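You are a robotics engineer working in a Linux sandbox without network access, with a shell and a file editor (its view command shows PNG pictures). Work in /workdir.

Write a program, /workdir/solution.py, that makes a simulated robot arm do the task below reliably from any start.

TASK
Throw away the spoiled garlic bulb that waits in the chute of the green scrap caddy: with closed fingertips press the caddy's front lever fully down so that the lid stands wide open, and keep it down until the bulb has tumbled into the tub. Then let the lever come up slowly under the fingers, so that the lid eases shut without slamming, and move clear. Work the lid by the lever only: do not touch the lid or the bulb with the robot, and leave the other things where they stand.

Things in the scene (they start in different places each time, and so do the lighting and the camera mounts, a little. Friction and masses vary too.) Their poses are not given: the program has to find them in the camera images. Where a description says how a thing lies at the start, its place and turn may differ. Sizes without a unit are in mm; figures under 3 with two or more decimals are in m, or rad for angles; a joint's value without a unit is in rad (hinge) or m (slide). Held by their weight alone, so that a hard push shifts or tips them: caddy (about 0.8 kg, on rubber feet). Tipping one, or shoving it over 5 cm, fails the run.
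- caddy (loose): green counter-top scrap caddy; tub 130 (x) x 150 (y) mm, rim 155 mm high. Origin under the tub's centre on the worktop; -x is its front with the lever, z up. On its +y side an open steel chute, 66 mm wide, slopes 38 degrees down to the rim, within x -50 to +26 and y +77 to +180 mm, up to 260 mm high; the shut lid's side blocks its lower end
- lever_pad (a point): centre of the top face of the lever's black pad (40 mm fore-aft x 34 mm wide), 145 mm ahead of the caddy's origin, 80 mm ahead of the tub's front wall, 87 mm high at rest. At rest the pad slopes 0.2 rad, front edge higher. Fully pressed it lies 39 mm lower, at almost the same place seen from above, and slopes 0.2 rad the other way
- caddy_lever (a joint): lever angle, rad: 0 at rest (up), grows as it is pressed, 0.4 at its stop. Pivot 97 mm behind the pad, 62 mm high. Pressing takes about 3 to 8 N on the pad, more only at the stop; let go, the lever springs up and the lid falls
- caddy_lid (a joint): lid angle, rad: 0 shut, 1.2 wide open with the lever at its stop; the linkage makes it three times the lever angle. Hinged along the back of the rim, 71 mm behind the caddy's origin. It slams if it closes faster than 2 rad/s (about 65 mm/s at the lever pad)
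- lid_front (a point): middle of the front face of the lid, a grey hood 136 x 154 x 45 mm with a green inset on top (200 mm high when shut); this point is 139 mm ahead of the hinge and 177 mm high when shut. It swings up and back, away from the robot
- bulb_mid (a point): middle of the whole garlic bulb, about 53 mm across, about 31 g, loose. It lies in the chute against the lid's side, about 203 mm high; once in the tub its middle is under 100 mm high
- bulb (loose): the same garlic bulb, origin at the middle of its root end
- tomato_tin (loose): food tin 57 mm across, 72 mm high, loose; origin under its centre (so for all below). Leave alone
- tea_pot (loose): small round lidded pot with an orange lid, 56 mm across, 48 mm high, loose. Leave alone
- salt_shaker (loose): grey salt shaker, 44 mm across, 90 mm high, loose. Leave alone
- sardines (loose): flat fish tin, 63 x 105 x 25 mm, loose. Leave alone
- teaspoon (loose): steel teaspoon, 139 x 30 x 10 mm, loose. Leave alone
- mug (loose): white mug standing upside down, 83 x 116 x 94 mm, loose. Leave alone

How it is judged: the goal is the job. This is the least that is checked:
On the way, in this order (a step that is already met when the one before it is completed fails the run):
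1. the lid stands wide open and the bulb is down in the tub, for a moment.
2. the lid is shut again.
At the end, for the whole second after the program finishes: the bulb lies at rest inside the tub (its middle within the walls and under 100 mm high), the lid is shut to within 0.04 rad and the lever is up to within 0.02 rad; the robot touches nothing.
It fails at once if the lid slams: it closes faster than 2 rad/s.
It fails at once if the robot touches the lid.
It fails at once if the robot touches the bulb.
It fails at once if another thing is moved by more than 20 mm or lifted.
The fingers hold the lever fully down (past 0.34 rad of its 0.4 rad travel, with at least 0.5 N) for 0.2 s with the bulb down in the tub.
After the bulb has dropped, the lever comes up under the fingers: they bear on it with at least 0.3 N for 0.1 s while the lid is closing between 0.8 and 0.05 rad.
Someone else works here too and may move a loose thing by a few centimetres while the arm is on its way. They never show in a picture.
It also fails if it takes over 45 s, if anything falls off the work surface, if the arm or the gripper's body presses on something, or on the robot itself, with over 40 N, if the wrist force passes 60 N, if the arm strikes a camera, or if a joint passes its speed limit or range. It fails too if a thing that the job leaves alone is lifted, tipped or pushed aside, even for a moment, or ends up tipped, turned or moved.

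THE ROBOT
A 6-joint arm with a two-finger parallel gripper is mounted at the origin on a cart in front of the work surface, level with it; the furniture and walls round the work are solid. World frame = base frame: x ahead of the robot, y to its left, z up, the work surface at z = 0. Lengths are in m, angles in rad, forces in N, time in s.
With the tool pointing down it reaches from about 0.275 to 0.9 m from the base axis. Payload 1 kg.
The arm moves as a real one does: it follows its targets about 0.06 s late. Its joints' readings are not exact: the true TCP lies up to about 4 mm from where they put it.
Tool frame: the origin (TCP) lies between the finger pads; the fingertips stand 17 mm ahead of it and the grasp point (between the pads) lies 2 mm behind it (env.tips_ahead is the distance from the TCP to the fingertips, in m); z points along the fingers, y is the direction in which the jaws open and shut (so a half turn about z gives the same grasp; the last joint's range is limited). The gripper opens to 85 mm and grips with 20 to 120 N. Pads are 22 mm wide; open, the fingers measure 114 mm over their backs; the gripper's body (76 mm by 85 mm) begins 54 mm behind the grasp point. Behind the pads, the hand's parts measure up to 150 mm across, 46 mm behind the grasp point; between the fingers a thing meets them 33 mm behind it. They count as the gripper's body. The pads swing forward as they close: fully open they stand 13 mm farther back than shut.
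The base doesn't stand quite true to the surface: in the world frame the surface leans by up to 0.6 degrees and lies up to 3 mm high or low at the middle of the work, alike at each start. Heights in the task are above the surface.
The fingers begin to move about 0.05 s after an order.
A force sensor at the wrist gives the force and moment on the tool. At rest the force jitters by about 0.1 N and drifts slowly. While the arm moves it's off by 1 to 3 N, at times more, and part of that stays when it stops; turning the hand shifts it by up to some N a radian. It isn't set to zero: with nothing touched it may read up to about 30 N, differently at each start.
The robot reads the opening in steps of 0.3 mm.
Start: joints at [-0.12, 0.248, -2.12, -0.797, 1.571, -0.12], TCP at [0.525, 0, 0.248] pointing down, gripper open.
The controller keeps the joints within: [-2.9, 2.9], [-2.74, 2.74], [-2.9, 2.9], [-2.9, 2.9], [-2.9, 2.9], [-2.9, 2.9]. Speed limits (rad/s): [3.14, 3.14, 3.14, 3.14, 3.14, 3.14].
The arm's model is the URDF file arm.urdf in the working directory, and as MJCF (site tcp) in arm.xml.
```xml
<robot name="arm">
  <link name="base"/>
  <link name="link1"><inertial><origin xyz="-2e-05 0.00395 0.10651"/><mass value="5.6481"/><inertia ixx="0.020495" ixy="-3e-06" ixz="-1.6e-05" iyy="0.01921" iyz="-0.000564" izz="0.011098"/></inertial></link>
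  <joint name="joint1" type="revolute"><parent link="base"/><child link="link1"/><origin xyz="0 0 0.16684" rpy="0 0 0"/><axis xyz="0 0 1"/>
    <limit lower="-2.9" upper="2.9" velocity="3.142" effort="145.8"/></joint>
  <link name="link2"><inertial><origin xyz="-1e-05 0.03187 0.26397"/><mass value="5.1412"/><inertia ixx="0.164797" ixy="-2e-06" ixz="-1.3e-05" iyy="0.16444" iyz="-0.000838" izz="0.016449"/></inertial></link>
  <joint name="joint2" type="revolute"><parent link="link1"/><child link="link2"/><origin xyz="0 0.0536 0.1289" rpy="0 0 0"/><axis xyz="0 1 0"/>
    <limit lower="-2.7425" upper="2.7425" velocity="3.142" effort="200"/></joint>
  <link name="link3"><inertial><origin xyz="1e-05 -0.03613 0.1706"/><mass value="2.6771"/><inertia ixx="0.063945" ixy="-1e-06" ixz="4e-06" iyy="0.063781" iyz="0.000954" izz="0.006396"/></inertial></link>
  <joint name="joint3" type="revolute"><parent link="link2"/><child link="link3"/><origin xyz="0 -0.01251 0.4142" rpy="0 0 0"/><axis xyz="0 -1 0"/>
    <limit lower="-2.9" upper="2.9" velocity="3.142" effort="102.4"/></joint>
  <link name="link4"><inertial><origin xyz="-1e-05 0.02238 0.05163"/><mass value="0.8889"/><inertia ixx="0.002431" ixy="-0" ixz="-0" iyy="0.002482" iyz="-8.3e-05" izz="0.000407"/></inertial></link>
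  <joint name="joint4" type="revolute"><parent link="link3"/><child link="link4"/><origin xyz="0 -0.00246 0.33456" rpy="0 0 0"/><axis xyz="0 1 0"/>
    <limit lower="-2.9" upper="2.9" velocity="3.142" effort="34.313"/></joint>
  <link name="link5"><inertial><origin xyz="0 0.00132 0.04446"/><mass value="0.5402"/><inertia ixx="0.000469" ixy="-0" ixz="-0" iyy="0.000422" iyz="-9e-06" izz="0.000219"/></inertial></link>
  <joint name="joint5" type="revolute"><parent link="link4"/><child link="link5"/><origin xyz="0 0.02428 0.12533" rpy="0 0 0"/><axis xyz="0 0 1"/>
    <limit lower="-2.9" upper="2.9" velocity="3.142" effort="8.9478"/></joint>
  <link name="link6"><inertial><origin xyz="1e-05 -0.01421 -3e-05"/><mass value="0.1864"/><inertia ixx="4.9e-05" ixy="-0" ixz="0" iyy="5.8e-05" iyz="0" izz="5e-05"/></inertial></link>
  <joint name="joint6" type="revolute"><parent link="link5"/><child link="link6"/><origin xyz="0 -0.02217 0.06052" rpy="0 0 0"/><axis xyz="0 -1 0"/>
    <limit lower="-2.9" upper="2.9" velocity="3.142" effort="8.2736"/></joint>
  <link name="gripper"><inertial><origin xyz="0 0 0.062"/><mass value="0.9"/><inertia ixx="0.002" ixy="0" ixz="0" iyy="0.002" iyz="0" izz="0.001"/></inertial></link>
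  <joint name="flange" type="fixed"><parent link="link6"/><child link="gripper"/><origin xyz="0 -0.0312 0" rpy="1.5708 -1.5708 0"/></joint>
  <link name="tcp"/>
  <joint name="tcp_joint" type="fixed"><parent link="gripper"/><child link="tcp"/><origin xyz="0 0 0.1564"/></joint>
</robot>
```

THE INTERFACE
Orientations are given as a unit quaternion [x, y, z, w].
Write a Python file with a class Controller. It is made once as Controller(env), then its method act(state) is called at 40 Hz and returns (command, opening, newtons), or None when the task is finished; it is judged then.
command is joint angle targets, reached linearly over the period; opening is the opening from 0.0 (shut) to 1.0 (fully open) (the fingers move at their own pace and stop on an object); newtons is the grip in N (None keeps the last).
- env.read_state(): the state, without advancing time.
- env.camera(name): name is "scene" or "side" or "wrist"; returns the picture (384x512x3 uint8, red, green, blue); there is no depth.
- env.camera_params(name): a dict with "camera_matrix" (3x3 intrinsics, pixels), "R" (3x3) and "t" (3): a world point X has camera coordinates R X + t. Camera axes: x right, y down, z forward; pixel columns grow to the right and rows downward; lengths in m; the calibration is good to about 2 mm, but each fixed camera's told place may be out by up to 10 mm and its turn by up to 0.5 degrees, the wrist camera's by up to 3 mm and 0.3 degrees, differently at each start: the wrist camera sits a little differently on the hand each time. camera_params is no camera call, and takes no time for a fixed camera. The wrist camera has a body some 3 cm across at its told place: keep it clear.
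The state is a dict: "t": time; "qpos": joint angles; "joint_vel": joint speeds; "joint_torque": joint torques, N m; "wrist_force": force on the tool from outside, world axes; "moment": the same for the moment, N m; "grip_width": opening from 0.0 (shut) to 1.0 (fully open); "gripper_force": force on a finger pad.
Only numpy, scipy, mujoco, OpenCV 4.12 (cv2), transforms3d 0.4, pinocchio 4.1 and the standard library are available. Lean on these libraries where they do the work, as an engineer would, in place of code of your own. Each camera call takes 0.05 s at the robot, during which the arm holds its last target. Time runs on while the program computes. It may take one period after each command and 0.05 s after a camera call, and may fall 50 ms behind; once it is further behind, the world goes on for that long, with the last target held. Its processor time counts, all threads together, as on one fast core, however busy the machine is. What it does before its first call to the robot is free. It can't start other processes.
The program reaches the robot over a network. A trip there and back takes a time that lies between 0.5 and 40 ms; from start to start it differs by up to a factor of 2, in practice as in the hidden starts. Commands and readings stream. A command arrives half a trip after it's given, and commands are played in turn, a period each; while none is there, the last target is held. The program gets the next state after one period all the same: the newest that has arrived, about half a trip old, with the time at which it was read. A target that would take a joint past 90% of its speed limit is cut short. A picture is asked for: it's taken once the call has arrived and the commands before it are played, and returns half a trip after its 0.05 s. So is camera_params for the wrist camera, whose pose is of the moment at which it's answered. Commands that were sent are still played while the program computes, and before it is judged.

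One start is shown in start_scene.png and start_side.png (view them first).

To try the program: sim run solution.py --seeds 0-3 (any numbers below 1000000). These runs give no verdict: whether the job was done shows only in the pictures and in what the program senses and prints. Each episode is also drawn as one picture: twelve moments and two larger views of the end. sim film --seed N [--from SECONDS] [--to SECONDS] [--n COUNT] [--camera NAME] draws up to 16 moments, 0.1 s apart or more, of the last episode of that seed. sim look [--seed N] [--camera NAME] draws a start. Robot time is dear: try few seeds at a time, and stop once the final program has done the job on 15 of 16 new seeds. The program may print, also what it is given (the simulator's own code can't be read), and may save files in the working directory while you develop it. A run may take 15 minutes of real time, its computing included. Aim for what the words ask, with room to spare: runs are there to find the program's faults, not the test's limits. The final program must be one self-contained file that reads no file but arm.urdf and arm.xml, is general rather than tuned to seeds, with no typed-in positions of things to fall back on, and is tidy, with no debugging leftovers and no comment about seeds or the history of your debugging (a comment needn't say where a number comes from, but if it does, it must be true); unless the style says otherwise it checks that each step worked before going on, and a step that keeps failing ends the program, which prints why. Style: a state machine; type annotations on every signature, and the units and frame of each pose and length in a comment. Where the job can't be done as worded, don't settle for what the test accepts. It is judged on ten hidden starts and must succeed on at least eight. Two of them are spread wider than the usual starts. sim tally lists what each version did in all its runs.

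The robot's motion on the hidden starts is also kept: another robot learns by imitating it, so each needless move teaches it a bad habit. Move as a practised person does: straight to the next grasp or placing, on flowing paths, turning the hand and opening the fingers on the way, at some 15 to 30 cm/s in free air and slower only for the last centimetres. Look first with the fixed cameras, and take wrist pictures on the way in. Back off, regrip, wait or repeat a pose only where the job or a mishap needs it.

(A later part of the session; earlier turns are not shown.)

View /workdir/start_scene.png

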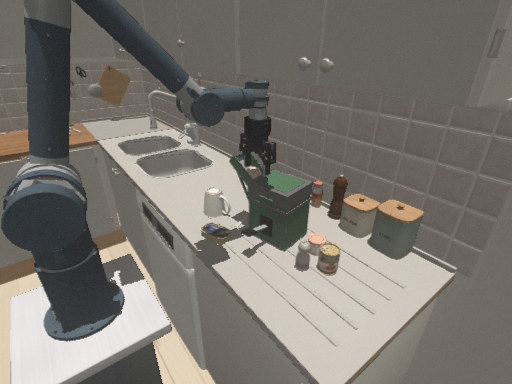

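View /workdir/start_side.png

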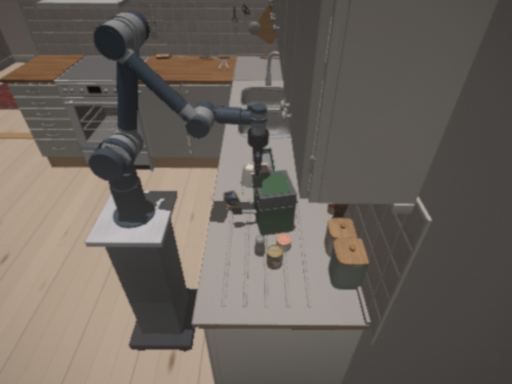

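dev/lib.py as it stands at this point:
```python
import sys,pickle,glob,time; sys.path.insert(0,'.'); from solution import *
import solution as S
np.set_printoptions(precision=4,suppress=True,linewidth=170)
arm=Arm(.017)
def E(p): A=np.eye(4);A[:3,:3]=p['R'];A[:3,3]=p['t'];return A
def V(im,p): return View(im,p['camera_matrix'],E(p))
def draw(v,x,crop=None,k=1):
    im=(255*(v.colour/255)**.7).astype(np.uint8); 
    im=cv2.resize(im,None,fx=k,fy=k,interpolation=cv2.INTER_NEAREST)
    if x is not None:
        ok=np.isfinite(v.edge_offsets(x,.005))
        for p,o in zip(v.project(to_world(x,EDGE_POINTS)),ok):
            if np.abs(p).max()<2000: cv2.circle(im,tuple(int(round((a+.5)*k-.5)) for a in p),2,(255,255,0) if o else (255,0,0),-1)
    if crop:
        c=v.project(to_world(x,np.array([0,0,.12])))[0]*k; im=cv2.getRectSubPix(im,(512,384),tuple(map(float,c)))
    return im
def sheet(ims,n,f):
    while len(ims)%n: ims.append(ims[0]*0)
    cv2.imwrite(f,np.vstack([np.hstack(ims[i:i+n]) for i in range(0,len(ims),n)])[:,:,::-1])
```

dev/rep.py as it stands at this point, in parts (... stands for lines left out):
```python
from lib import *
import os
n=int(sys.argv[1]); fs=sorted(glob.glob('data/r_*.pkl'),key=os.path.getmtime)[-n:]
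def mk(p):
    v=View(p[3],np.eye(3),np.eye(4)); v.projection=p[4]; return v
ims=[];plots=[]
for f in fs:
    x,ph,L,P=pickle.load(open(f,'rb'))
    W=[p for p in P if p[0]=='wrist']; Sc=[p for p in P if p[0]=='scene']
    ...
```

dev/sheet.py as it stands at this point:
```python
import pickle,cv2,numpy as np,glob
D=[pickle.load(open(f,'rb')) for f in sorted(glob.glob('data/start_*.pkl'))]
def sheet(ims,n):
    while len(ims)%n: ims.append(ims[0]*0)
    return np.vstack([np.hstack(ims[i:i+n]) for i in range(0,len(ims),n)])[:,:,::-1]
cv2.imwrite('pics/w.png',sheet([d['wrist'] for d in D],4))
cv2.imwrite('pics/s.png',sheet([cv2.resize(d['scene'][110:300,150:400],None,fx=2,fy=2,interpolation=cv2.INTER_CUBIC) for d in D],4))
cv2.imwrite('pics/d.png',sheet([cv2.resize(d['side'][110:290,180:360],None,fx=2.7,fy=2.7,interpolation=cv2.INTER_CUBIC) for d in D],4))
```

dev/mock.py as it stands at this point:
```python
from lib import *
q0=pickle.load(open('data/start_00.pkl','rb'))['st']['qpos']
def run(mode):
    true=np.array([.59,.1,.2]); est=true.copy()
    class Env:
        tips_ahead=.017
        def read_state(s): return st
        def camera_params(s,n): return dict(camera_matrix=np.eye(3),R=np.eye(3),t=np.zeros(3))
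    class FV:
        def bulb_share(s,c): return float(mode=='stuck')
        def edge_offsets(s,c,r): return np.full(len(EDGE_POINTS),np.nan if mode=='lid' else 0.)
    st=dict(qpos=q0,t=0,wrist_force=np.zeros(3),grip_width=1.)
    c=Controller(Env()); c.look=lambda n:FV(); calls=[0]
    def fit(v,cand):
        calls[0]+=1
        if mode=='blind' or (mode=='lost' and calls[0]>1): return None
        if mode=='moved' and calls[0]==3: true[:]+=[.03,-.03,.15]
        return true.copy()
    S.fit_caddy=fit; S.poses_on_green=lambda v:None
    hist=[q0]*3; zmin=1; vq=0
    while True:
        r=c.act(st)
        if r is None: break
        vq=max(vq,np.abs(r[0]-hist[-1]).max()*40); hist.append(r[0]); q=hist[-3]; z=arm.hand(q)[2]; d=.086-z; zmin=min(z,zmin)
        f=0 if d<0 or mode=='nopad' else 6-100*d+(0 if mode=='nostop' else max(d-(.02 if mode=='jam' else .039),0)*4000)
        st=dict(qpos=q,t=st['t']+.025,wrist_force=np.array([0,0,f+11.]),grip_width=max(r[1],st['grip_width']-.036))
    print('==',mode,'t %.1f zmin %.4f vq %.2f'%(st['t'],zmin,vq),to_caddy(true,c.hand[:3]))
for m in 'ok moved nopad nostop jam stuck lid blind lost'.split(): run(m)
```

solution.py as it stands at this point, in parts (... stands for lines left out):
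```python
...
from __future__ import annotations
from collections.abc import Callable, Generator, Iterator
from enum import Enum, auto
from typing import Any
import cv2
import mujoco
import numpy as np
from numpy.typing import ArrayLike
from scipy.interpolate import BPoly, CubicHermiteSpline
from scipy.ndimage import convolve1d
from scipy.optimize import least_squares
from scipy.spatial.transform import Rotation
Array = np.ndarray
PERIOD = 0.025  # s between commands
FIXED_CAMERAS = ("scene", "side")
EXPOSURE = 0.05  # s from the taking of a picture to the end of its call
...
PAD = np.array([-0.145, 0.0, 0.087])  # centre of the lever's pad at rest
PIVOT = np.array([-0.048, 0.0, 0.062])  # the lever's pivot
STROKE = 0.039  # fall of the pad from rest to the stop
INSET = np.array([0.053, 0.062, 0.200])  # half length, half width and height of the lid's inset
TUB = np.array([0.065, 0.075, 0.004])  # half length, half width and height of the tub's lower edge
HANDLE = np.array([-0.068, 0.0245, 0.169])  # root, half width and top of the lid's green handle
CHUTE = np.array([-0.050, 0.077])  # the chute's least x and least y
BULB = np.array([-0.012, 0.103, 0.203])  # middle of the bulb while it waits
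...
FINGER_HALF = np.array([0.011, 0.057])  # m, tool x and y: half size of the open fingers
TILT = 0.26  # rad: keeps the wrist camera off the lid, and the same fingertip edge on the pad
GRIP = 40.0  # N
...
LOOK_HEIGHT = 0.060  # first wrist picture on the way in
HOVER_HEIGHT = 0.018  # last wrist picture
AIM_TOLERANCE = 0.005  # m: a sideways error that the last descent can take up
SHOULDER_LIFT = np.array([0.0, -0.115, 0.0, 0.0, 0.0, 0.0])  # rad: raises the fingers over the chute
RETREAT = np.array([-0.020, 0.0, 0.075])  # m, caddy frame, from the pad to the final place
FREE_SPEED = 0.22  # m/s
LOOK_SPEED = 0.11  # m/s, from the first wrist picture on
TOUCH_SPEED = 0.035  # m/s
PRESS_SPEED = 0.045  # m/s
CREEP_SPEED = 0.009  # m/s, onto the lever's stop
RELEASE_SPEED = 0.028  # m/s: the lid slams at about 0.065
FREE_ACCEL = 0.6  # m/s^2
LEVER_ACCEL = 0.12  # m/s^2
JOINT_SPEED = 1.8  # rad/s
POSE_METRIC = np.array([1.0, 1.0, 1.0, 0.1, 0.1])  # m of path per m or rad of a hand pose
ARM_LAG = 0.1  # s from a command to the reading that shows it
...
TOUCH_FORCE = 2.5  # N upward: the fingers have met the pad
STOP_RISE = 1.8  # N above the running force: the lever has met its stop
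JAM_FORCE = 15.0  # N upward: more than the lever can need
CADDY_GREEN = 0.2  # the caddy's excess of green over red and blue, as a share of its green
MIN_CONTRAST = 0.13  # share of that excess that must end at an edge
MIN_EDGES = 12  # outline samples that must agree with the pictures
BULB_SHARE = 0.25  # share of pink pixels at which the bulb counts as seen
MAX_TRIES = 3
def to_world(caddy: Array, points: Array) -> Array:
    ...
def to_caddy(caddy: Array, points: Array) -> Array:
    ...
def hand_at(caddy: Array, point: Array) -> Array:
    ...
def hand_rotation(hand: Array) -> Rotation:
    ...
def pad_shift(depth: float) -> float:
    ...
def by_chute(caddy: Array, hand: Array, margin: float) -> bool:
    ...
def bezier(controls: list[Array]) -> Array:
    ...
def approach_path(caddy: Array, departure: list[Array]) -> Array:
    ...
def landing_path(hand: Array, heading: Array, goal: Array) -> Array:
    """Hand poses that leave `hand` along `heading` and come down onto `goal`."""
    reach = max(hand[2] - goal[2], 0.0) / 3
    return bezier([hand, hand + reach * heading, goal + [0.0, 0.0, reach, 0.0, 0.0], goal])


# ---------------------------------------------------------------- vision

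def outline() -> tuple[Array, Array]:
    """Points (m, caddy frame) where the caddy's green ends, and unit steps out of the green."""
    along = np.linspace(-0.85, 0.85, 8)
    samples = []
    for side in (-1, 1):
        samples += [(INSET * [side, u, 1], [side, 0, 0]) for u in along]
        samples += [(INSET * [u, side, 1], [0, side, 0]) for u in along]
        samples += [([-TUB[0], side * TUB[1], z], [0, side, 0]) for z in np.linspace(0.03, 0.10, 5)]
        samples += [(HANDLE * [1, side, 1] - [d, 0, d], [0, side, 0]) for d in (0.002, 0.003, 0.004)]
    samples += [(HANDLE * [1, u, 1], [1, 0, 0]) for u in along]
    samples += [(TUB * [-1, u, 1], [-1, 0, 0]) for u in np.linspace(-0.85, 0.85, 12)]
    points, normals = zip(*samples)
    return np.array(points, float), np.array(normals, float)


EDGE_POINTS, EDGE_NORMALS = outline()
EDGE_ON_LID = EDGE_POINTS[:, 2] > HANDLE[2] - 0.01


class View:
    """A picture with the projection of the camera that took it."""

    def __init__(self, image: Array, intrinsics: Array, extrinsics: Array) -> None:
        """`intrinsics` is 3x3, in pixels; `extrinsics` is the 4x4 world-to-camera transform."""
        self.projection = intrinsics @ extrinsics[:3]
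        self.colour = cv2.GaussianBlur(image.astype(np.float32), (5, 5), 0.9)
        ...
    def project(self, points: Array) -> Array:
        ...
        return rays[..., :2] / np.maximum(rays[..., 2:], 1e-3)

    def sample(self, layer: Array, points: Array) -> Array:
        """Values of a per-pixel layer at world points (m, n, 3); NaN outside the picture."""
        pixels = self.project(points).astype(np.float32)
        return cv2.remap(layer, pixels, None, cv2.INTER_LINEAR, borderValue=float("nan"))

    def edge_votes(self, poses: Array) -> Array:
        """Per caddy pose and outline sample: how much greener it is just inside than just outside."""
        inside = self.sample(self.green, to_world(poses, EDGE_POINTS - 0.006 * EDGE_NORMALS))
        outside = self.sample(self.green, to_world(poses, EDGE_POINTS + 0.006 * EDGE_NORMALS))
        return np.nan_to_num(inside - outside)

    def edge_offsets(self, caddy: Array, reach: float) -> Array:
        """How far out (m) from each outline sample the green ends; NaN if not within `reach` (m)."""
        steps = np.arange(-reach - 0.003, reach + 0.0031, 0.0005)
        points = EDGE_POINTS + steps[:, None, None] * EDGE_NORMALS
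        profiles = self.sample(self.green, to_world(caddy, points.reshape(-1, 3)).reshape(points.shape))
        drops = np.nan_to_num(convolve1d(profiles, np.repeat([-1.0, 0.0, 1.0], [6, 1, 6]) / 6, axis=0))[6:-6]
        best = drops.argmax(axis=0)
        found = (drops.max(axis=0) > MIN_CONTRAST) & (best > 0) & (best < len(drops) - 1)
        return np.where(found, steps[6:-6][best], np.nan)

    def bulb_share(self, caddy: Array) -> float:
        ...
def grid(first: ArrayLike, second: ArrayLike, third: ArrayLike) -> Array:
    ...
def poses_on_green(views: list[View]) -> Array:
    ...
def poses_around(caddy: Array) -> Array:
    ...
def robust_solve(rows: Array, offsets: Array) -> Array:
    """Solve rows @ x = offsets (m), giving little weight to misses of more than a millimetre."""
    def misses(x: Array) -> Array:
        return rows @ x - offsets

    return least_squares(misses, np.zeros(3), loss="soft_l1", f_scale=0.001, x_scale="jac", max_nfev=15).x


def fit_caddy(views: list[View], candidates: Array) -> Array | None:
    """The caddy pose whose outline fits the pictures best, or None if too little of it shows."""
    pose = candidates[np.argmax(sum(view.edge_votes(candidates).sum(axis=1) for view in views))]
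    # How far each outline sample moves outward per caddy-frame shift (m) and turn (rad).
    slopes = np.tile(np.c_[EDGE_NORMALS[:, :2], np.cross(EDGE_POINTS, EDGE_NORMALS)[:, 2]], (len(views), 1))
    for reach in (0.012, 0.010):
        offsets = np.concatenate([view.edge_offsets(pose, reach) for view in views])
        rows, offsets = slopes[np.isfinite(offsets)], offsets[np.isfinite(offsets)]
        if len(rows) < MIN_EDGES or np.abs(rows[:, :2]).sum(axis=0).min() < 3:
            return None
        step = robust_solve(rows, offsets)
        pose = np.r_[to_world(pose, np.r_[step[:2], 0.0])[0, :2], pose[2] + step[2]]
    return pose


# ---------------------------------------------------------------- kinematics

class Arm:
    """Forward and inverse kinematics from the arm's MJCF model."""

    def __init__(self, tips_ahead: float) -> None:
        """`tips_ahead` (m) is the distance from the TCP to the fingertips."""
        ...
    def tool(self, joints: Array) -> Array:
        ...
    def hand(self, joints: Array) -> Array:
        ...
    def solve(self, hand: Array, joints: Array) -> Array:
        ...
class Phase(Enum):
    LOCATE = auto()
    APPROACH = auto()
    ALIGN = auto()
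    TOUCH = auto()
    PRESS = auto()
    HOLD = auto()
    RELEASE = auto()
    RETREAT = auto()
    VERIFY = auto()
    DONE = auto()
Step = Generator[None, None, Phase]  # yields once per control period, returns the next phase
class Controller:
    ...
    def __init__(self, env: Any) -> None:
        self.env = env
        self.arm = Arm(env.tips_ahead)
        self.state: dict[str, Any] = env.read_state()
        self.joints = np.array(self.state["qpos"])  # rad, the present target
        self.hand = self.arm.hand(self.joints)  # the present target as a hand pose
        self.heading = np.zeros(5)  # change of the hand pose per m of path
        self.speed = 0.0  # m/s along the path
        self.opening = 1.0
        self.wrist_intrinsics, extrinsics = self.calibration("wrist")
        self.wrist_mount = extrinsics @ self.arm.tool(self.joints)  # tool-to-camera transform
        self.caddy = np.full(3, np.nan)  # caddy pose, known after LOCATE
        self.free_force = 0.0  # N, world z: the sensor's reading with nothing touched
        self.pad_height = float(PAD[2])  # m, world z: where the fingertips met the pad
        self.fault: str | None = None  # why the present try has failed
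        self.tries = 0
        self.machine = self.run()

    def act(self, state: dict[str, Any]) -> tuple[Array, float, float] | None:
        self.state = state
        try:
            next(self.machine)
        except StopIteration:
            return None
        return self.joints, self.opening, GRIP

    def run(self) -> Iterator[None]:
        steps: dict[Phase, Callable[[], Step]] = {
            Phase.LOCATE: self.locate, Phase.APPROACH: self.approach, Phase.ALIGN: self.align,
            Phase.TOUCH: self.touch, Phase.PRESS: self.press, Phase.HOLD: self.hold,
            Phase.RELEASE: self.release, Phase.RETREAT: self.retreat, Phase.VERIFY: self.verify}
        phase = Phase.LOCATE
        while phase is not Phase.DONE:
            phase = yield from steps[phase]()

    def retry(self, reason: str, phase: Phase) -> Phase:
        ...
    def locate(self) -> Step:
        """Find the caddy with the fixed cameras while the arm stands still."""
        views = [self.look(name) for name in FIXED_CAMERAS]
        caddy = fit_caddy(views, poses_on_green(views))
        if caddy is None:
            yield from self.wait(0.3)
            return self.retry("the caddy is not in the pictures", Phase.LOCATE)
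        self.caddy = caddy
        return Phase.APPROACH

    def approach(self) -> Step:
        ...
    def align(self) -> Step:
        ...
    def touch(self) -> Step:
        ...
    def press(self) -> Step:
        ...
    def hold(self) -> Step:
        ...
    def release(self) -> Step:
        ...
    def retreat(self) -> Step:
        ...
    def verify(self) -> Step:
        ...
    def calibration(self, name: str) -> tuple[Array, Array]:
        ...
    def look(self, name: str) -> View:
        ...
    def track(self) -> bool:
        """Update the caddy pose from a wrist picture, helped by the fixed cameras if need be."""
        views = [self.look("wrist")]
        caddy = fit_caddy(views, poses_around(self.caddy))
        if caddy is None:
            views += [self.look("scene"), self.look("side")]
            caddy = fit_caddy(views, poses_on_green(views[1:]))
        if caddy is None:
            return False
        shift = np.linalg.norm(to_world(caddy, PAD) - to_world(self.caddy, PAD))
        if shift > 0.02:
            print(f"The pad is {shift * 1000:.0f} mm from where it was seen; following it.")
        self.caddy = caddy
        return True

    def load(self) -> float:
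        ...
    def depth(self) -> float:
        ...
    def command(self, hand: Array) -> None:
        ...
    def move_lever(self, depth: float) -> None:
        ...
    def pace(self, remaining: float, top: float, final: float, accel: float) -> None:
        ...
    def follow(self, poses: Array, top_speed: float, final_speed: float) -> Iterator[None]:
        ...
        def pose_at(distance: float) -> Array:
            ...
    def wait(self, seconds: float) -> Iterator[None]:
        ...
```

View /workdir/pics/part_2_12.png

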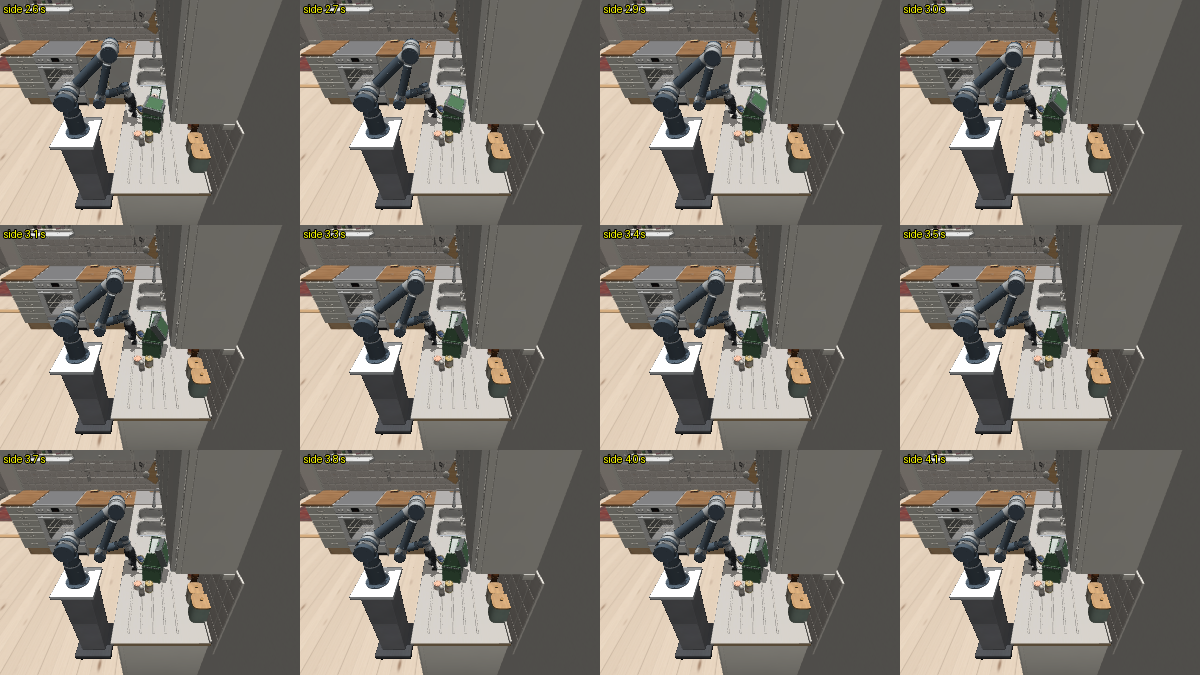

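```bash
cd /workdir; cat > dev/inject.py <<'E'

_B2=Controller
class Controller(_B2):
    n=0
    def off(s):
        k=OFF; s.caddy=np.r_[to_world(s.caddy,np.array([k[0],k[1],0]))[0,:2],s.caddy[2]+k[2]]
    def approach(s):
        if not LATE: s.off()
        return (yield from super().approach())
    def track(s):
        r=super().track(); s.n+=1
        if LATE and s.n==1: s.off()
        return r
E
i=20; for cfg in "OFF=(.035,.015,.1);LATE=False" "OFF=(-.035,-.025,-.15);LATE=True" "OFF=(.03,.02,0.);LATE=True"; do (cat solution.py dev/logger.py dev/inject.py; echo $cfg) > dev/inj.py; sim run dev/inj.py --seeds $i; i=$((i+1)); done; python dev/rep.py 3; sim film --seed 12 --from 2.8 --to 3.9 --n 12 --camera scene
```

View /workdir/pics/w.png

View /workdir/pics/part_3_12.png

```text
seed 20: ran (8.31 s)
  peaks (forces smoothed over 0.04 s; joint_speed as a share of its limit): {'wrist_N': 8.4, 'joint_speed': 0.54}
  printed:
    The pad is 53 mm from where it was seen; following it.
    The lever is at its stop, 38.5 mm down.
    Done: the chute is empty and the lid is shut.
    locate@0.01 approach@0.13 align@0.96 trk[-53. -14. -66.] trk[12.  0. -9.] trk[-0. -0. -1.] touch@2.11 press@2.73 hold@3.93 release@4.46 retreat@6.16 verify@6.83
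    caddy [ 0.594 -0.078  0.009] pad 0.0861
seed 20 drawn, picture: /workdir/pics/film_27_20.png
1 run
seed 21: ran (8.83 s)
  peaks (forces smoothed over 0.04 s; joint_speed as a share of its limit): {'wrist_N': 8.43, 'joint_speed': 0.31}
  printed:
    The pad is 34 mm from where it was seen; following it.
    The lever is at its stop, 37.9 mm down.
    Done: the chute is empty and the lid is shut.
    locate@0.01 approach@0.13 align@1.43 trk[ -0.  11. 105.] trk[ 41.  14. 149.] trk[-0.  0.  2.] touch@2.73 press@3.31 hold@4.46 release@4.98 retreat@6.68 verify@7.36
    caddy [ 0.563  0.118 -0.296] pad 0.0876
seed 21 drawn, picture: /workdir/pics/film_28_21.png
1 run
seed 22: ran (9.23 s)
  peaks (forces smoothed over 0.04 s; joint_speed as a share of its limit): {'wrist_N': 8.31, 'joint_speed': 0.24}
  printed:
    The pad is 36 mm from where it was seen; following it.
    The lever is at its stop, 38.9 mm down.
    Done: the chute is empty and the lid is shut.
    locate@0.01 approach@0.13 align@1.66 trk[ 3. -6. -8.] trk[-28. -25. -18.] trk[ 0.  2. 21.] touch@2.93 press@3.58 hold@4.83 release@5.36 retreat@7.08 verify@7.76
    caddy [ 0.608 -0.185  0.103] pad 0.0853
seed 22 drawn, picture: /workdir/pics/film_29_22.png
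1 run
0.594_-0.078 pad 86.1 travel 38.7 hold F 5.7 pk 5.9 press pk 8.4 rel min 0.7 rel vmax 37 bulb [0.5, 0.91, 0.0, 0.0] lid 24 moved [ 0.1 -0.1  0.7]
0.563_0.118 pad 87.6 travel 38.0 hold F 6.3 pk 6.5 press pk 7.6 rel min 0.5 rel vmax 38 bulb [0.38, 0.75, 0.0, 0.0] lid 24 moved [ 0.2 -0.1  1.4]
0.608_-0.185 pad 85.3 travel 39.2 hold F 5.6 pk 6.0 press pk 7.8 rel min 1.3 rel vmax 37 bulb [0.67, 0.8, 0.0, 0.0] lid 24 moved [ 0.2 -0.4 -3.5]
picture: /workdir/pics/part_3_12.png
```

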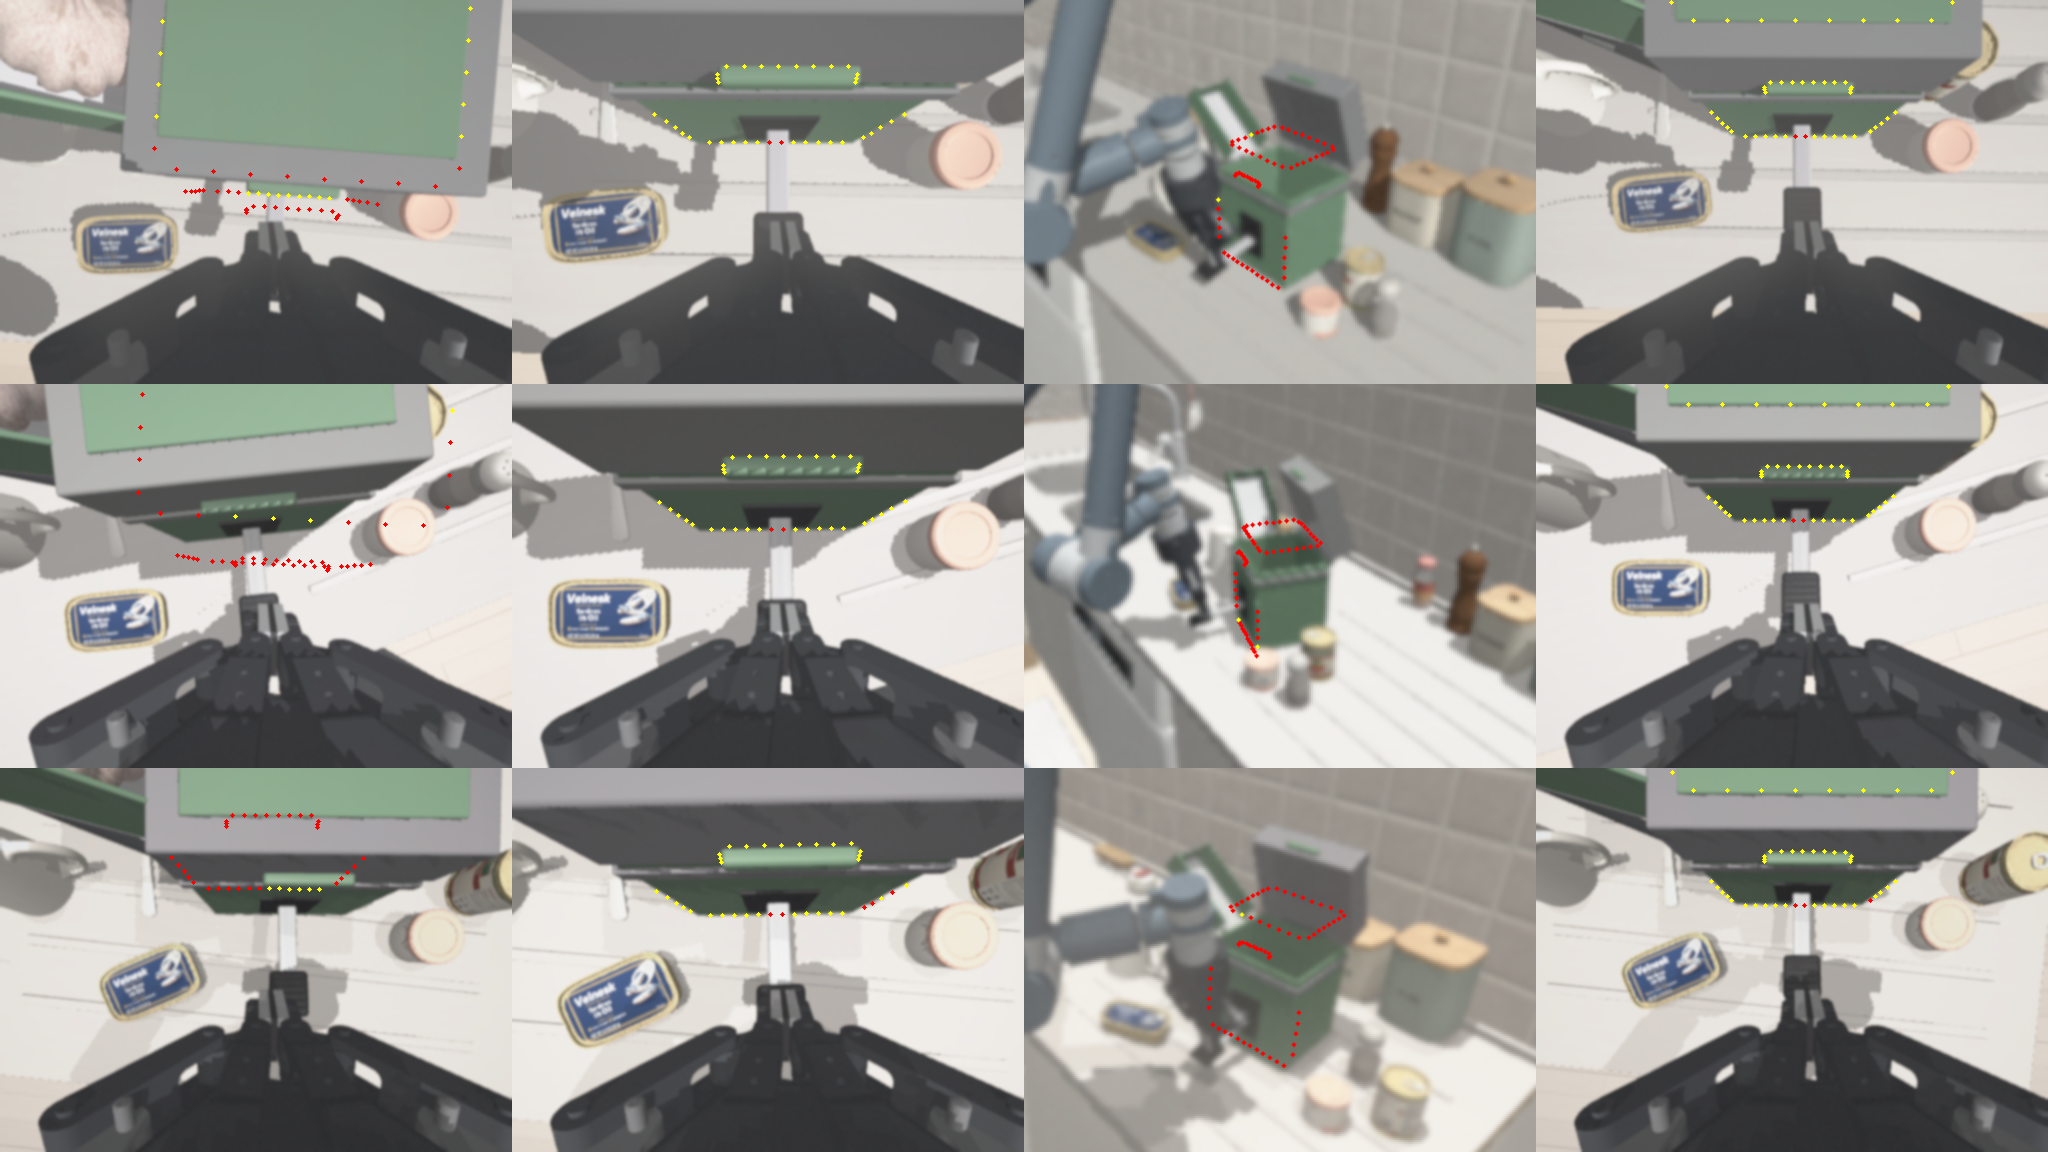

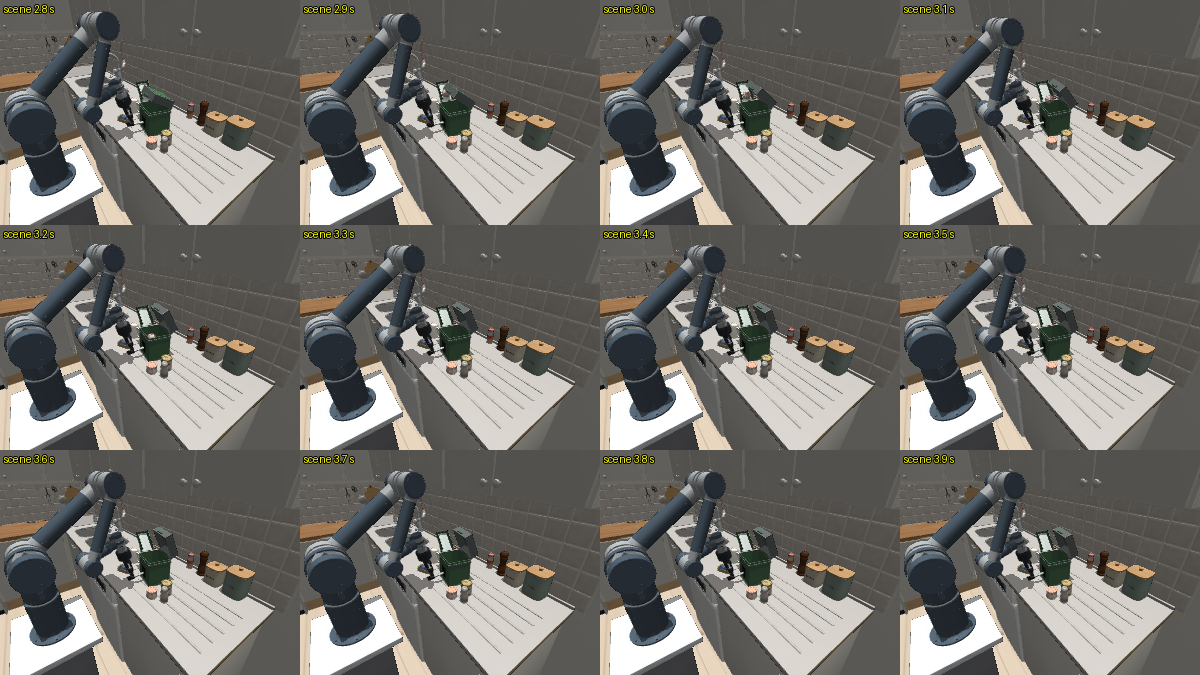

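```bash
cd /workdir; python - <<'E'
s=open('solution.py').read()
def rep(a,b):
    global s
    assert s.count(a)==1,(a,s.count(a)); s=s.replace(a,b)
rep('''    def edge_votes(self''','''    def facing(self, poses: Array) -> Array:
        """Per caddy pose and outline sample: False for the caddy's front when the lid hides it."""
        camera = -np.linalg.solve(self.projection[:, :3], self.projection[:, 3])  # m, world frame
        dx, dy = camera[0] - poses[:, 0:1], camera[1] - poses[:, 1:2]
        in_front = np.cos(poses[:, 2:3]) * dx + np.sin(poses[:, 2:3]) * dy < HANDLE[0] - 0.01
        return in_front | EDGE_ON_TOP

    def edge_votes(self''')
rep("return np.nan_to_num(inside - outside)","return np.nan_to_num(inside - outside) * self.facing(poses)")
rep('''        steps = np.arange(-reach - 0.003, reach + 0.0031, 0.0005)
''','''        half = 6  # steps over which the green is averaged on each side of an edge
        steps = 0.0005 * np.arange(-round(reach / 0.0005) - half, round(reach / 0.0005) + half + 1)
''')
rep('''        drops = np.nan_to_num(convolve1d(profiles, np.repeat([-1.0, 0.0, 1.0], [6, 1, 6]) / 6, axis=0))[6:-6]
''','''        kernel = np.repeat([-1.0, 0.0, 1.0], [half, 1, half]) / half
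        drops = np.nan_to_num(convolve1d(profiles, kernel, axis=0))[half:-half]
''')
rep("np.where(found, steps[6:-6][best], np.nan)","np.where(found & self.facing(caddy[None])[0], steps[best + half], np.nan)")
rep("EDGE_ON_LID = EDGE","EDGE_ON_TOP = EDGE_POINTS[:, 2] == INSET[2]\nEDGE_ON_LID = EDGE")
rep('views += [self.look("scene"), self.look("side")]','views += [self.look(name) for name in FIXED_CAMERAS]')
rep('''        def misses''' if False else '''    def act(self, state: dict[str, Any]) -> tuple[Array, float, float] | None:
''','''    def act(self, state: dict[str, Any]) -> tuple[Array, float, float] | None:
        """Advance one period: joint targets (rad), opening (0 to 1) and grip (N), or None at the end."""
''')
rep('''    def run(self) -> Iterator[None]:
''','''    def run(self) -> Iterator[None]:
        """The state machine's loop."""
''')
rep("self.opening = 1.0\n","self.opening = 1.0  # 0 shut to 1 open\n")
open('solution.py','w').write(s)
E
cat > dev/t7.py <<'E'
from lib import *
rng=np.random.default_rng(0)
def mk(p):
    v=View(p[3],np.eye(3),np.eye(4)); v.projection=p[4]; return v
np.set_printoptions(precision=0)
for f in sorted(glob.glob('data/r_*.pkl')):
    x,ph,L,P=pickle.load(open(f,'rb')); vs=[mk(p) for p in P[:2]]
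    o=[(fit_caddy(vs,poses_on_green(vs))-x)*1e3]
    for p in P:
        if p[0]=='wrist':
            R=[fit_caddy([mk(p)],poses_around(x+rng.uniform(-1,1,3)*[.05,.05,.2])) for _ in range(6)]
            o.append((sum(r is None for r in R),*[int(v) for v in np.abs([r-x for r in R if r is not None] or [[0,0,0]]).max(0)*1e3]))
    print(f[7:-4],*o)
for f in sorted(glob.glob('data/start_*.pkl')):
    d=pickle.load(open(f,'rb')); vs=[V(d[c],d[c+'_p']) for c in('scene','side')]; print(fit_caddy(vs,poses_on_green(vs))*1e3,end=' ')
E
python dev/t7.py; python dev/mock.py | grep -c ==
```

```text
0.563_0.118 [15. 29. 22.] (0, 0, 0, 1) (0, 0, 0, 2) (0, 0, 0, 1) (0, 0, 0, 1)
0.564_0.051 [ -2.   2. -27.] (0, 0, 0, 1) (0, 0, 0, 3) (0, 0, 0, 2)
0.572_-0.077 [ -1.  -1. -38.] (0, 0, 0, 3) (0, 0, 0, 2) (0, 0, 0, 2)
0.574_-0.076 [ -2.  -1. -57.] (0, 0, 0, 3) (0, 0, 0, 2)
0.582_-0.167 [ -0.   9. -19.] (0, 0, 0, 1) (0, 0, 0, 3)
0.583_-0.168 [-1.  9. -7.] (0, 0, 0, 4) (0, 0, 0, 4) (0, 0, 0, 4)
0.594_-0.078 [  5.  -3. -28.] (0, 0, 0, 2) (0, 0, 0, 3) (0, 0, 0, 2) (0, 0, 0, 3)
0.608_-0.185 [-3.  5.  7.] (0, 0, 0, 4) (2, 2, 21, 20) (0, 0, 0, 4) (0, 0, 0, 4)
0.621_0.088 [  1.   8. -32.] (0, 0, 0, 4) (0, 0, 0, 1) (0, 0, 0, 2)
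0.624_-0.095 [  8.  -0. -28.] (0, 0, 0, 4) (0, 0, 0, 4)
[597. 183. 258.] [ 581.  -69. -308.] [ 633.  -92. -365.] [574. -77.  64.] [ 606.  -90. -294.] [ 578.   89. -123.] [ 596. -102.  -88.] [ 556.  162. -217.] [606. 139.  94.] [ 581. -158.  226.] 9
```

```bash
cd /workdir; python - <<'E'
s=open('solution.py').read()
a=s.index('def outline()'); b=s.index('class View:')
s=s[:a]+'''def outline() -> tuple[Array, Array, Array]:
    """Where the caddy's green ends: points (m), directions out of the green, and face normals.

    All are in the caddy frame. They lie on the top, the front and the -y side.
    """
    top, front, flank = [0, 0, 1], [-1, 0, 0], [0, -1, 0]
    along, heights = np.linspace(-0.85, 0.85, 8), np.linspace(0.03, 0.10, 5)
    samples = []
    for side in (-1, 1):
        out_x, out_y = [side, 0, 0], [0, side, 0]
        samples += [(INSET * [side, u, 1], out_x, top) for u in along]
        samples += [(INSET * [u, side, 1], out_y, top) for u in along]
        samples += [([-TUB[0], side * TUB[1], z], out_y, front) for z in heights]
        samples += [([side * TUB[0], -TUB[1], z], out_x, flank) for z in heights]
        samples += [(HANDLE * [1, side, 1] - [d, 0, d], out_y, front) for d in (0.002, 0.003, 0.004)]
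    samples += [(HANDLE * [1, u, 1], [1, 0, 0], front) for u in along]
    samples += [(TUB * [-1, u, 1], front, front) for u in np.linspace(-0.85, 0.85, 12)]
    samples += [(TUB * [u, -1, 1], flank, flank) for u in along]
    points, normals, faces = (np.array(column, float) for column in zip(*samples))
    return points, normals, faces


EDGE_POINTS, EDGE_NORMALS, EDGE_FACES = outline()
EDGE_ON_LID = EDGE_POINTS[:, 2] > HANDLE[2] - 0.01


'''+s[b:]
a=s.index('    def facing('); b=s.index('    def edge_votes(')
s=s[:a]+'''    def facing(self, poses: Array) -> Array:
        """Per caddy pose and outline sample: whether its face is turned towards the camera."""
        camera = -np.linalg.solve(self.projection[:, :3], self.projection[:, 3])  # m, world frame
        offsets = camera - poses * [1.0, 1.0, 0.0]
        cameras = Rotation.from_rotvec(poses * [0.0, 0.0, -1.0]).apply(offsets)  # m, caddy frame
        return cameras @ EDGE_FACES.T > np.sum(EDGE_POINTS * EDGE_FACES, axis=1) + 0.01

'''+s[b:]
open('solution.py','w').write(s)
E
python dev/t7.py; cat > dev/t8.py <<'E'
from lib import *
def mk(p):
    v=View(p[3],np.eye(3),np.eye(4)); v.projection=p[4]; return v
ims=[]
for f in ('0.563_0.118','0.608_-0.185'):
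    x,ph,L,P=pickle.load(open(f'data/r_{f}.pkl','rb')); vs=[mk(p) for p in P[:2]]; r=fit_caddy(vs,poses_on_green(vs))
    ims+=[draw(v,q,1,3) for q in(r,x) for v in vs]
sheet(ims,4,'pics/w.png')
t=time.process_time(); fit_caddy([mk(P[2])],poses_around(x)); print(time.process_time()-t)
E
python dev/t8.py
```

View /workdir/pics/w.png

```text
0.563_0.118 [   0.  -12. -120.] (0, 0, 0, 1) (0, 0, 0, 2) (0, 0, 0, 1) (0, 0, 0, 1)
0.564_0.051 [ -2.   3. -71.] (0, 0, 0, 1) (0, 0, 0, 3) (0, 0, 0, 2)
0.572_-0.077 [ 1.  2. 26.] (0, 0, 0, 3) (0, 0, 0, 2) (0, 0, 0, 2)
0.574_-0.076 [-1.  2.  6.] (0, 0, 0, 3) (0, 0, 0, 2)
0.582_-0.167 [-5.  9. 19.] (0, 0, 0, 1) (0, 0, 0, 3)
0.583_-0.168 [-5.  9. 30.] (0, 0, 0, 4) (0, 0, 0, 4) (0, 0, 0, 4)
0.594_-0.078 [  5.  -1. -18.] (0, 0, 0, 2) (0, 0, 0, 3) (0, 0, 0, 2) (0, 0, 0, 3)
0.608_-0.185 [ -3.   4. -15.] (0, 0, 0, 4) (2, 0, 7, 17) (0, 0, 0, 4) (0, 0, 0, 4)
0.621_0.088 [  1.   9. -68.] (0, 0, 0, 4) (0, 0, 0, 1) (0, 0, 0, 2)
0.624_-0.095 [  8.   3. -90.] (0, 0, 0, 4) (0, 0, 0, 4)
[596. 188. 261.] [ 583.  -70. -226.] [ 632.  -90. -412.] [573. -73.  95.] [ 606.  -89. -290.] [ 577.   89. -155.] [ 596. -101.  -95.] [ 557.  163. -222.] [605. 141.  37.] [ 577. -158.  256.] 0.05628525499999992
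```

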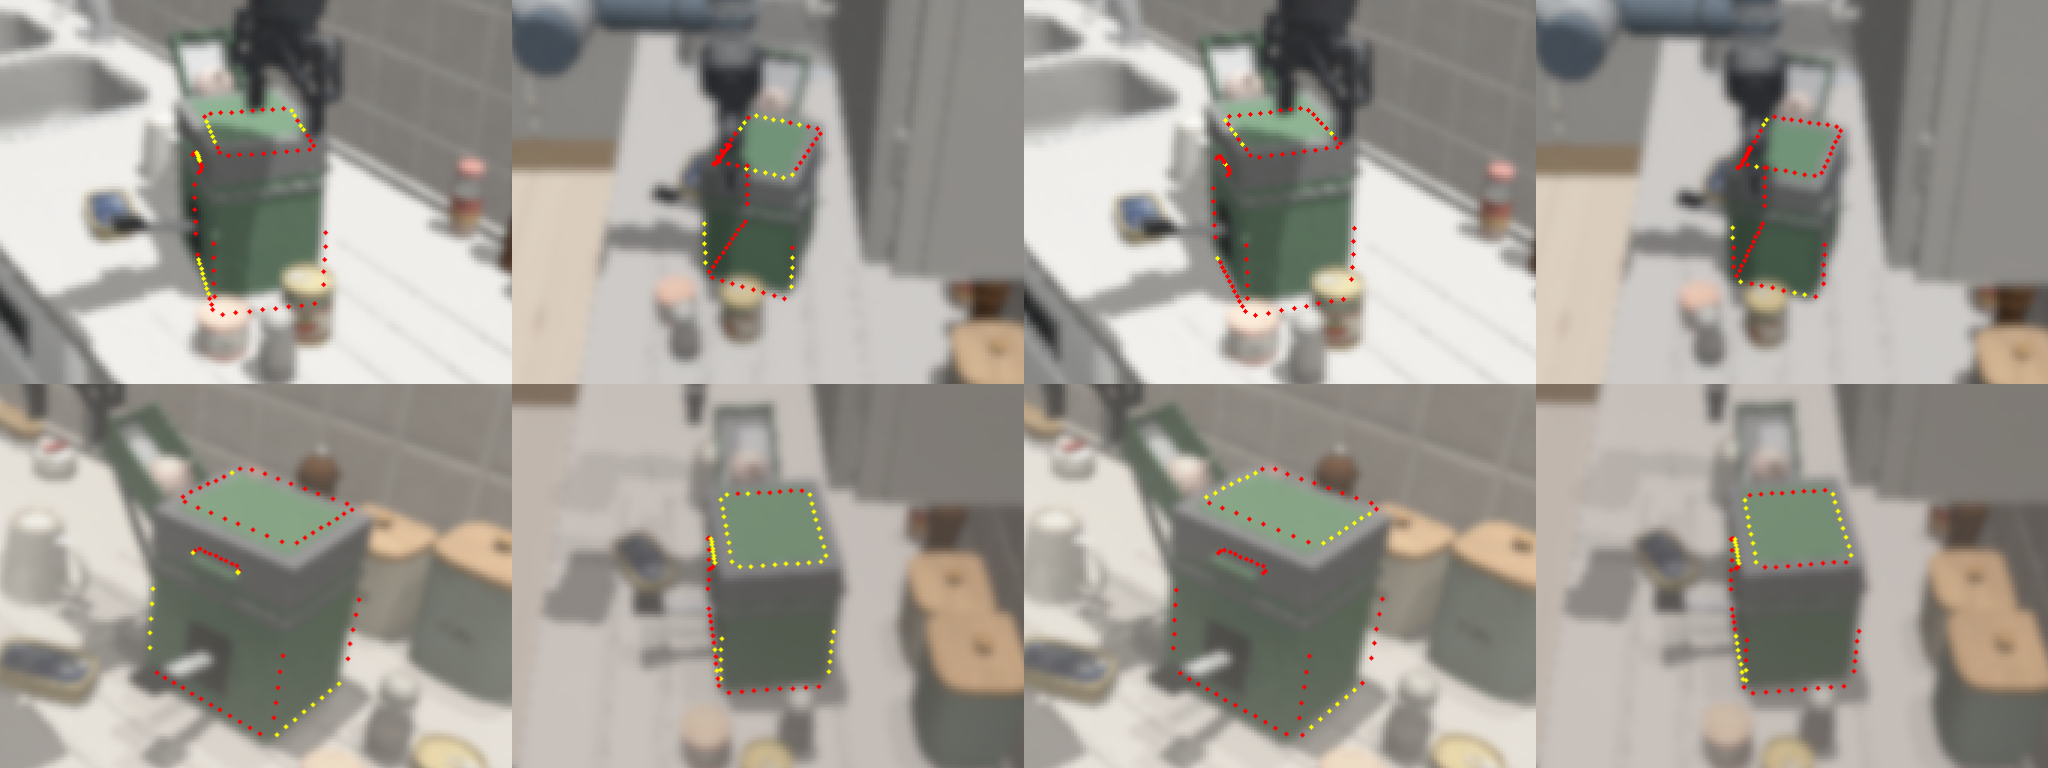

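```bash
cd /workdir; export OMP_NUM_THREADS=1 OPENBLAS_NUM_THREADS=1; cat > dev/t9.py <<'E'
from lib import *
np.set_printoptions(precision=0)
def mk(p):
    v=View(p[3],np.eye(3),np.eye(4)); v.projection=p[4]; return v
C=[]
for f in sorted(glob.glob('data/r_*.pkl')):
    x,ph,L,P=pickle.load(open(f,'rb')); C.append((x,[mk(p) for p in P[:2]]))
T=[[.5903,.1846,.3045],[.5806,-.08,-.2975],[.6237,-.0939,-.3471],[.5723,-.0764,.0536],[.61,-.0919,-.3],[.5805,.0796,-.1592],[.5886,-.1039,-.0926],[.557,.1539,-.189],[.5973,.1439,.1965],[.5818,-.1655,.2108]]
for f,x in zip(sorted(glob.glob('data/start_*.pkl')),T):
    d=pickle.load(open(f,'rb')); C.append((np.array(x),[V(d[c],d[c+'_p']) for c in('scene','side')]))
for x,vs in C:
    c=poses_on_green(vs); R=[fit_caddy([v],c) for v in vs]
    m=np.mean([r for r in R if r is not None],0)
    print(*[None if r is None else (r-x)*1e3 for r in R],(m-x)*1e3,(to_world(m,PAD)-to_world(x,PAD))[0,:2]*1e3)
t=time.process_time(); fit_caddy([mk(P[2])],poses_around(x)); print(time.process_time()-t)
E
python dev/t9.py
```

```text
[15. 28. -8.] [-10.  -9.  25.] [3. 9. 9.] [2. 8.]
[ -3.  -1. -72.] [-10.   6.  26.] [ -7.   2. -23.] [-6.  6.]
[-3.  2. 10.] [  7.  -4. -23.] [ 2. -1. -7.] [ 2. -0.]
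[-5.  2. -9.] [  6.  -5. -43.] [  0.  -2. -26.] [0. 2.]
[  3.  13. -11.] [ -7.   5. -26.] [ -2.   9. -19.] [-3. 12.]
[ 2. 13.  0.] [ -8.   6. -14.] [-3. 10. -7.] [-3. 11.]
[  8.   4. -19.] [ 1. -8. 12.] [ 5. -2. -3.] [ 5. -2.]
[-15.  -4.  24.] [ -2.   9. -21.] [-9.  3.  2.] [-9.  2.]
[  2.   9. -44.] [-6. 11. 24.] [ -2.  10. -10.] [-1. 11.]
[ 10.   5. -38.] [-3.  2. 27.] [ 4.  4. -6.] [4. 4.]
[7. 8. 7.] [  4.  -6. -56.] [  6.   1. -24.] [5. 4.]
[ -2.   7. -31.] [ 9. 11. 54.] [ 3.  9. 12.] [3. 7.]
[ 10.   4. -26.] [-3.  1. 32.] [4. 3. 3.] [4. 2.]
[-4.  1. 14.] [  6.  -5. -14.] [ 1. -2. -0.] [ 1. -2.]
[-4.  6. -3.] [-5. -4. 21.] [-4.  1.  9.] [-5. -0.]
[ -2.   4. -10.] [-8. 14. 41.] [-5.  9. 15.] [-6.  7.]
[8. 4. 0.] [5. 1. 3.] [7. 3. 1.] [7. 2.]
[ -1.   4. -40.] [-7. 12. 27.] [-4.  8. -6.] [-4.  9.]
[10.  5. -6.] [ -0. -11. -26.] [  5.  -3. -16.] [ 4. -1.]
[ 2. 11. 18.] [-7.  5.  3.] [-2.  8. 10.] [-2.  7.]
0.046745458000000184
```

```bash
cd /workdir; python - <<'E'
s=open('solution.py').read()
def rep(a,b):
    global s
    assert s.count(a)==1,(a,s.count(a)); s=s.replace(a,b)
a=s.index('def fit_caddy('); b=s.index('# ---------------------------------------------------------------- kinematics')
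s=s[:a]+'''def fit_caddy(view: View, candidates: Array) -> Array | None:
    """The caddy pose whose outline fits a picture best, or None if too little of it shows."""
    pose = candidates[np.argmax(view.edge_votes(candidates).sum(axis=1))]
    # How far each outline sample moves outward per caddy-frame shift (m) and turn (rad).
    slopes = np.c_[EDGE_NORMALS[:, :2], np.cross(EDGE_POINTS, EDGE_NORMALS)[:, 2]]
    for reach in (0.012, 0.010):
        offsets = view.edge_offsets(pose, reach)
        found = np.isfinite(offsets)
        if found.sum() < MIN_EDGES or np.abs(slopes[found, :2]).sum(axis=0).min() < 3:
            return None
        step = robust_solve(slopes[found], offsets[found])
        pose = np.r_[to_world(pose, np.r_[step[:2], 0.0])[0, :2], pose[2] + step[2]]
    return pose


def survey(views: list[View]) -> Array | None:
    """The caddy pose from the fixed cameras, fitted one by one since their calibrations disagree."""
    candidates = poses_on_green(views)
    fits = np.array([fit for view in views if (fit := fit_caddy(view, candidates)) is not None])
    if len(fits) == 0:
        return None
    best = fits[np.argmax(sum(view.edge_votes(fits).sum(axis=1) for view in views))]
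    return fits[np.all(np.abs(fits - best) < [0.06, 0.06, 0.3], axis=1)].mean(axis=0)


'''+s[b:]
rep('''        views = [self.look(name) for name in FIXED_CAMERAS]
        caddy = fit_caddy(views, poses_on_green(views))
''','''        caddy = survey([self.look(name) for name in FIXED_CAMERAS])
''')
rep('''from a wrist picture, helped by the fixed cameras if need be."""
        views = [self.look("wrist")]
        caddy = fit_caddy(views, poses_around(self.caddy))
        if caddy is None:
            views += [self.look(name) for name in FIXED_CAMERAS]
            caddy = fit_caddy(views, poses_on_green(views[1:]))
''','''from a wrist picture, or from the fixed cameras if that fails."""
        caddy = fit_caddy(self.look("wrist"), poses_around(self.caddy))
        if caddy is None:
            print("The wrist camera does not show the caddy; using the fixed cameras.")
            caddy = survey([self.look(name) for name in FIXED_CAMERAS])
''')
rep("if shift > 0.02:","if shift > 0.018:")
open('solution.py','w').write(s)
E
sed -i 's/S.fit_caddy=fit;/S.fit_caddy=fit; S.survey=lambda v:fit(v,0);/' dev/mock.py; python dev/mock.py | grep == 
python - <<'E'
import sys; sys.path.insert(0,'dev')
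from lib import *
for f in sorted(glob.glob('data/start_*.pkl'))[:4]:
    d=pickle.load(open(f,'rb')); x=survey([V(d[c],d[c+'_p']) for c in('scene','side')]); print(x,fit_caddy(V(d['wrist'],d['wrist_p']),poses_around(x)))
E
sim run solution.py --seeds 100-103
```

```text
== ok t 6.2 zmin 0.0460 vq 1.70 [-0.165  0.     0.162]
== moved t 6.9 zmin 0.0460 vq 1.70 [-0.165  0.     0.162]
== nopad t 10.8 zmin 0.0717 vq 1.70 [-0.165  0.     0.162]
== nostop t 18.8 zmin 0.0400 vq 1.70 [-0.165  0.     0.162]
== jam t 12.4 zmin 0.0607 vq 1.70 [-0.165  0.     0.162]
== stuck t 25.2 zmin 0.0460 vq 1.70 [-0.165  0.     0.162]
== lid t 17.4 zmin 0.0460 vq 1.70 [-0.165  0.     0.162]
== blind t 0.9 zmin 0.2275 vq 0.00 [-0.0987 -0.0814  0.2275]
== lost t 1.6 zmin 0.1481 vq 1.70 [-0.165  0.     0.162]
[0.5961 0.1855 0.28  ] [0.5897 0.188  0.317 ]
[ 0.5837 -0.071  -0.286 ] [ 0.5806 -0.0808 -0.2925]
[ 0.6274 -0.0912 -0.3444] [ 0.6836 -0.0225 -0.4896]
[ 0.5734 -0.0783  0.0534] [ 0.5721 -0.0767  0.0582]
seed 100: ran (8.33 s)
  peaks (forces smoothed over 0.04 s; joint_speed as a share of its limit): {'wrist_N': 7.86, 'joint_speed': 0.44}
  printed:
    The lever is at its stop, 39.7 mm down.
    Done: the chute is empty and the lid is shut.
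seed 101: ran (8.53 s)
  peaks (forces smoothed over 0.04 s; joint_speed as a share of its limit): {'wrist_N': 7.92, 'joint_speed': 0.31}
  printed:
    The lever is at its stop, 39.0 mm down.
    Done: the chute is empty and the lid is shut.
seed 102: ran (7.93 s)
  peaks (forces smoothed over 0.04 s; joint_speed as a share of its limit): {'wrist_N': 8.04, 'joint_speed': 0.43}
  printed:
    The lever is at its stop, 37.8 mm down.
    Done: the chute is empty and the lid is shut.
seed 103: ran (8.22 s)
  peaks (forces smoothed over 0.04 s; joint_speed as a share of its limit): {'wrist_N': 8.35, 'joint_speed': 0.36}
  printed:
    The lever is at its stop, 38.9 mm down.
    Done: the chute is empty and the lid is shut.
seed 100 drawn, picture: /workdir/pics/film_33_100.png
seed 101 drawn, picture: /workdir/pics/film_33_101.png
seed 102 drawn, picture: /workdir/pics/film_33_102.png
seed 103 drawn, picture: /workdir/pics/film_33_103.png
4 run
```

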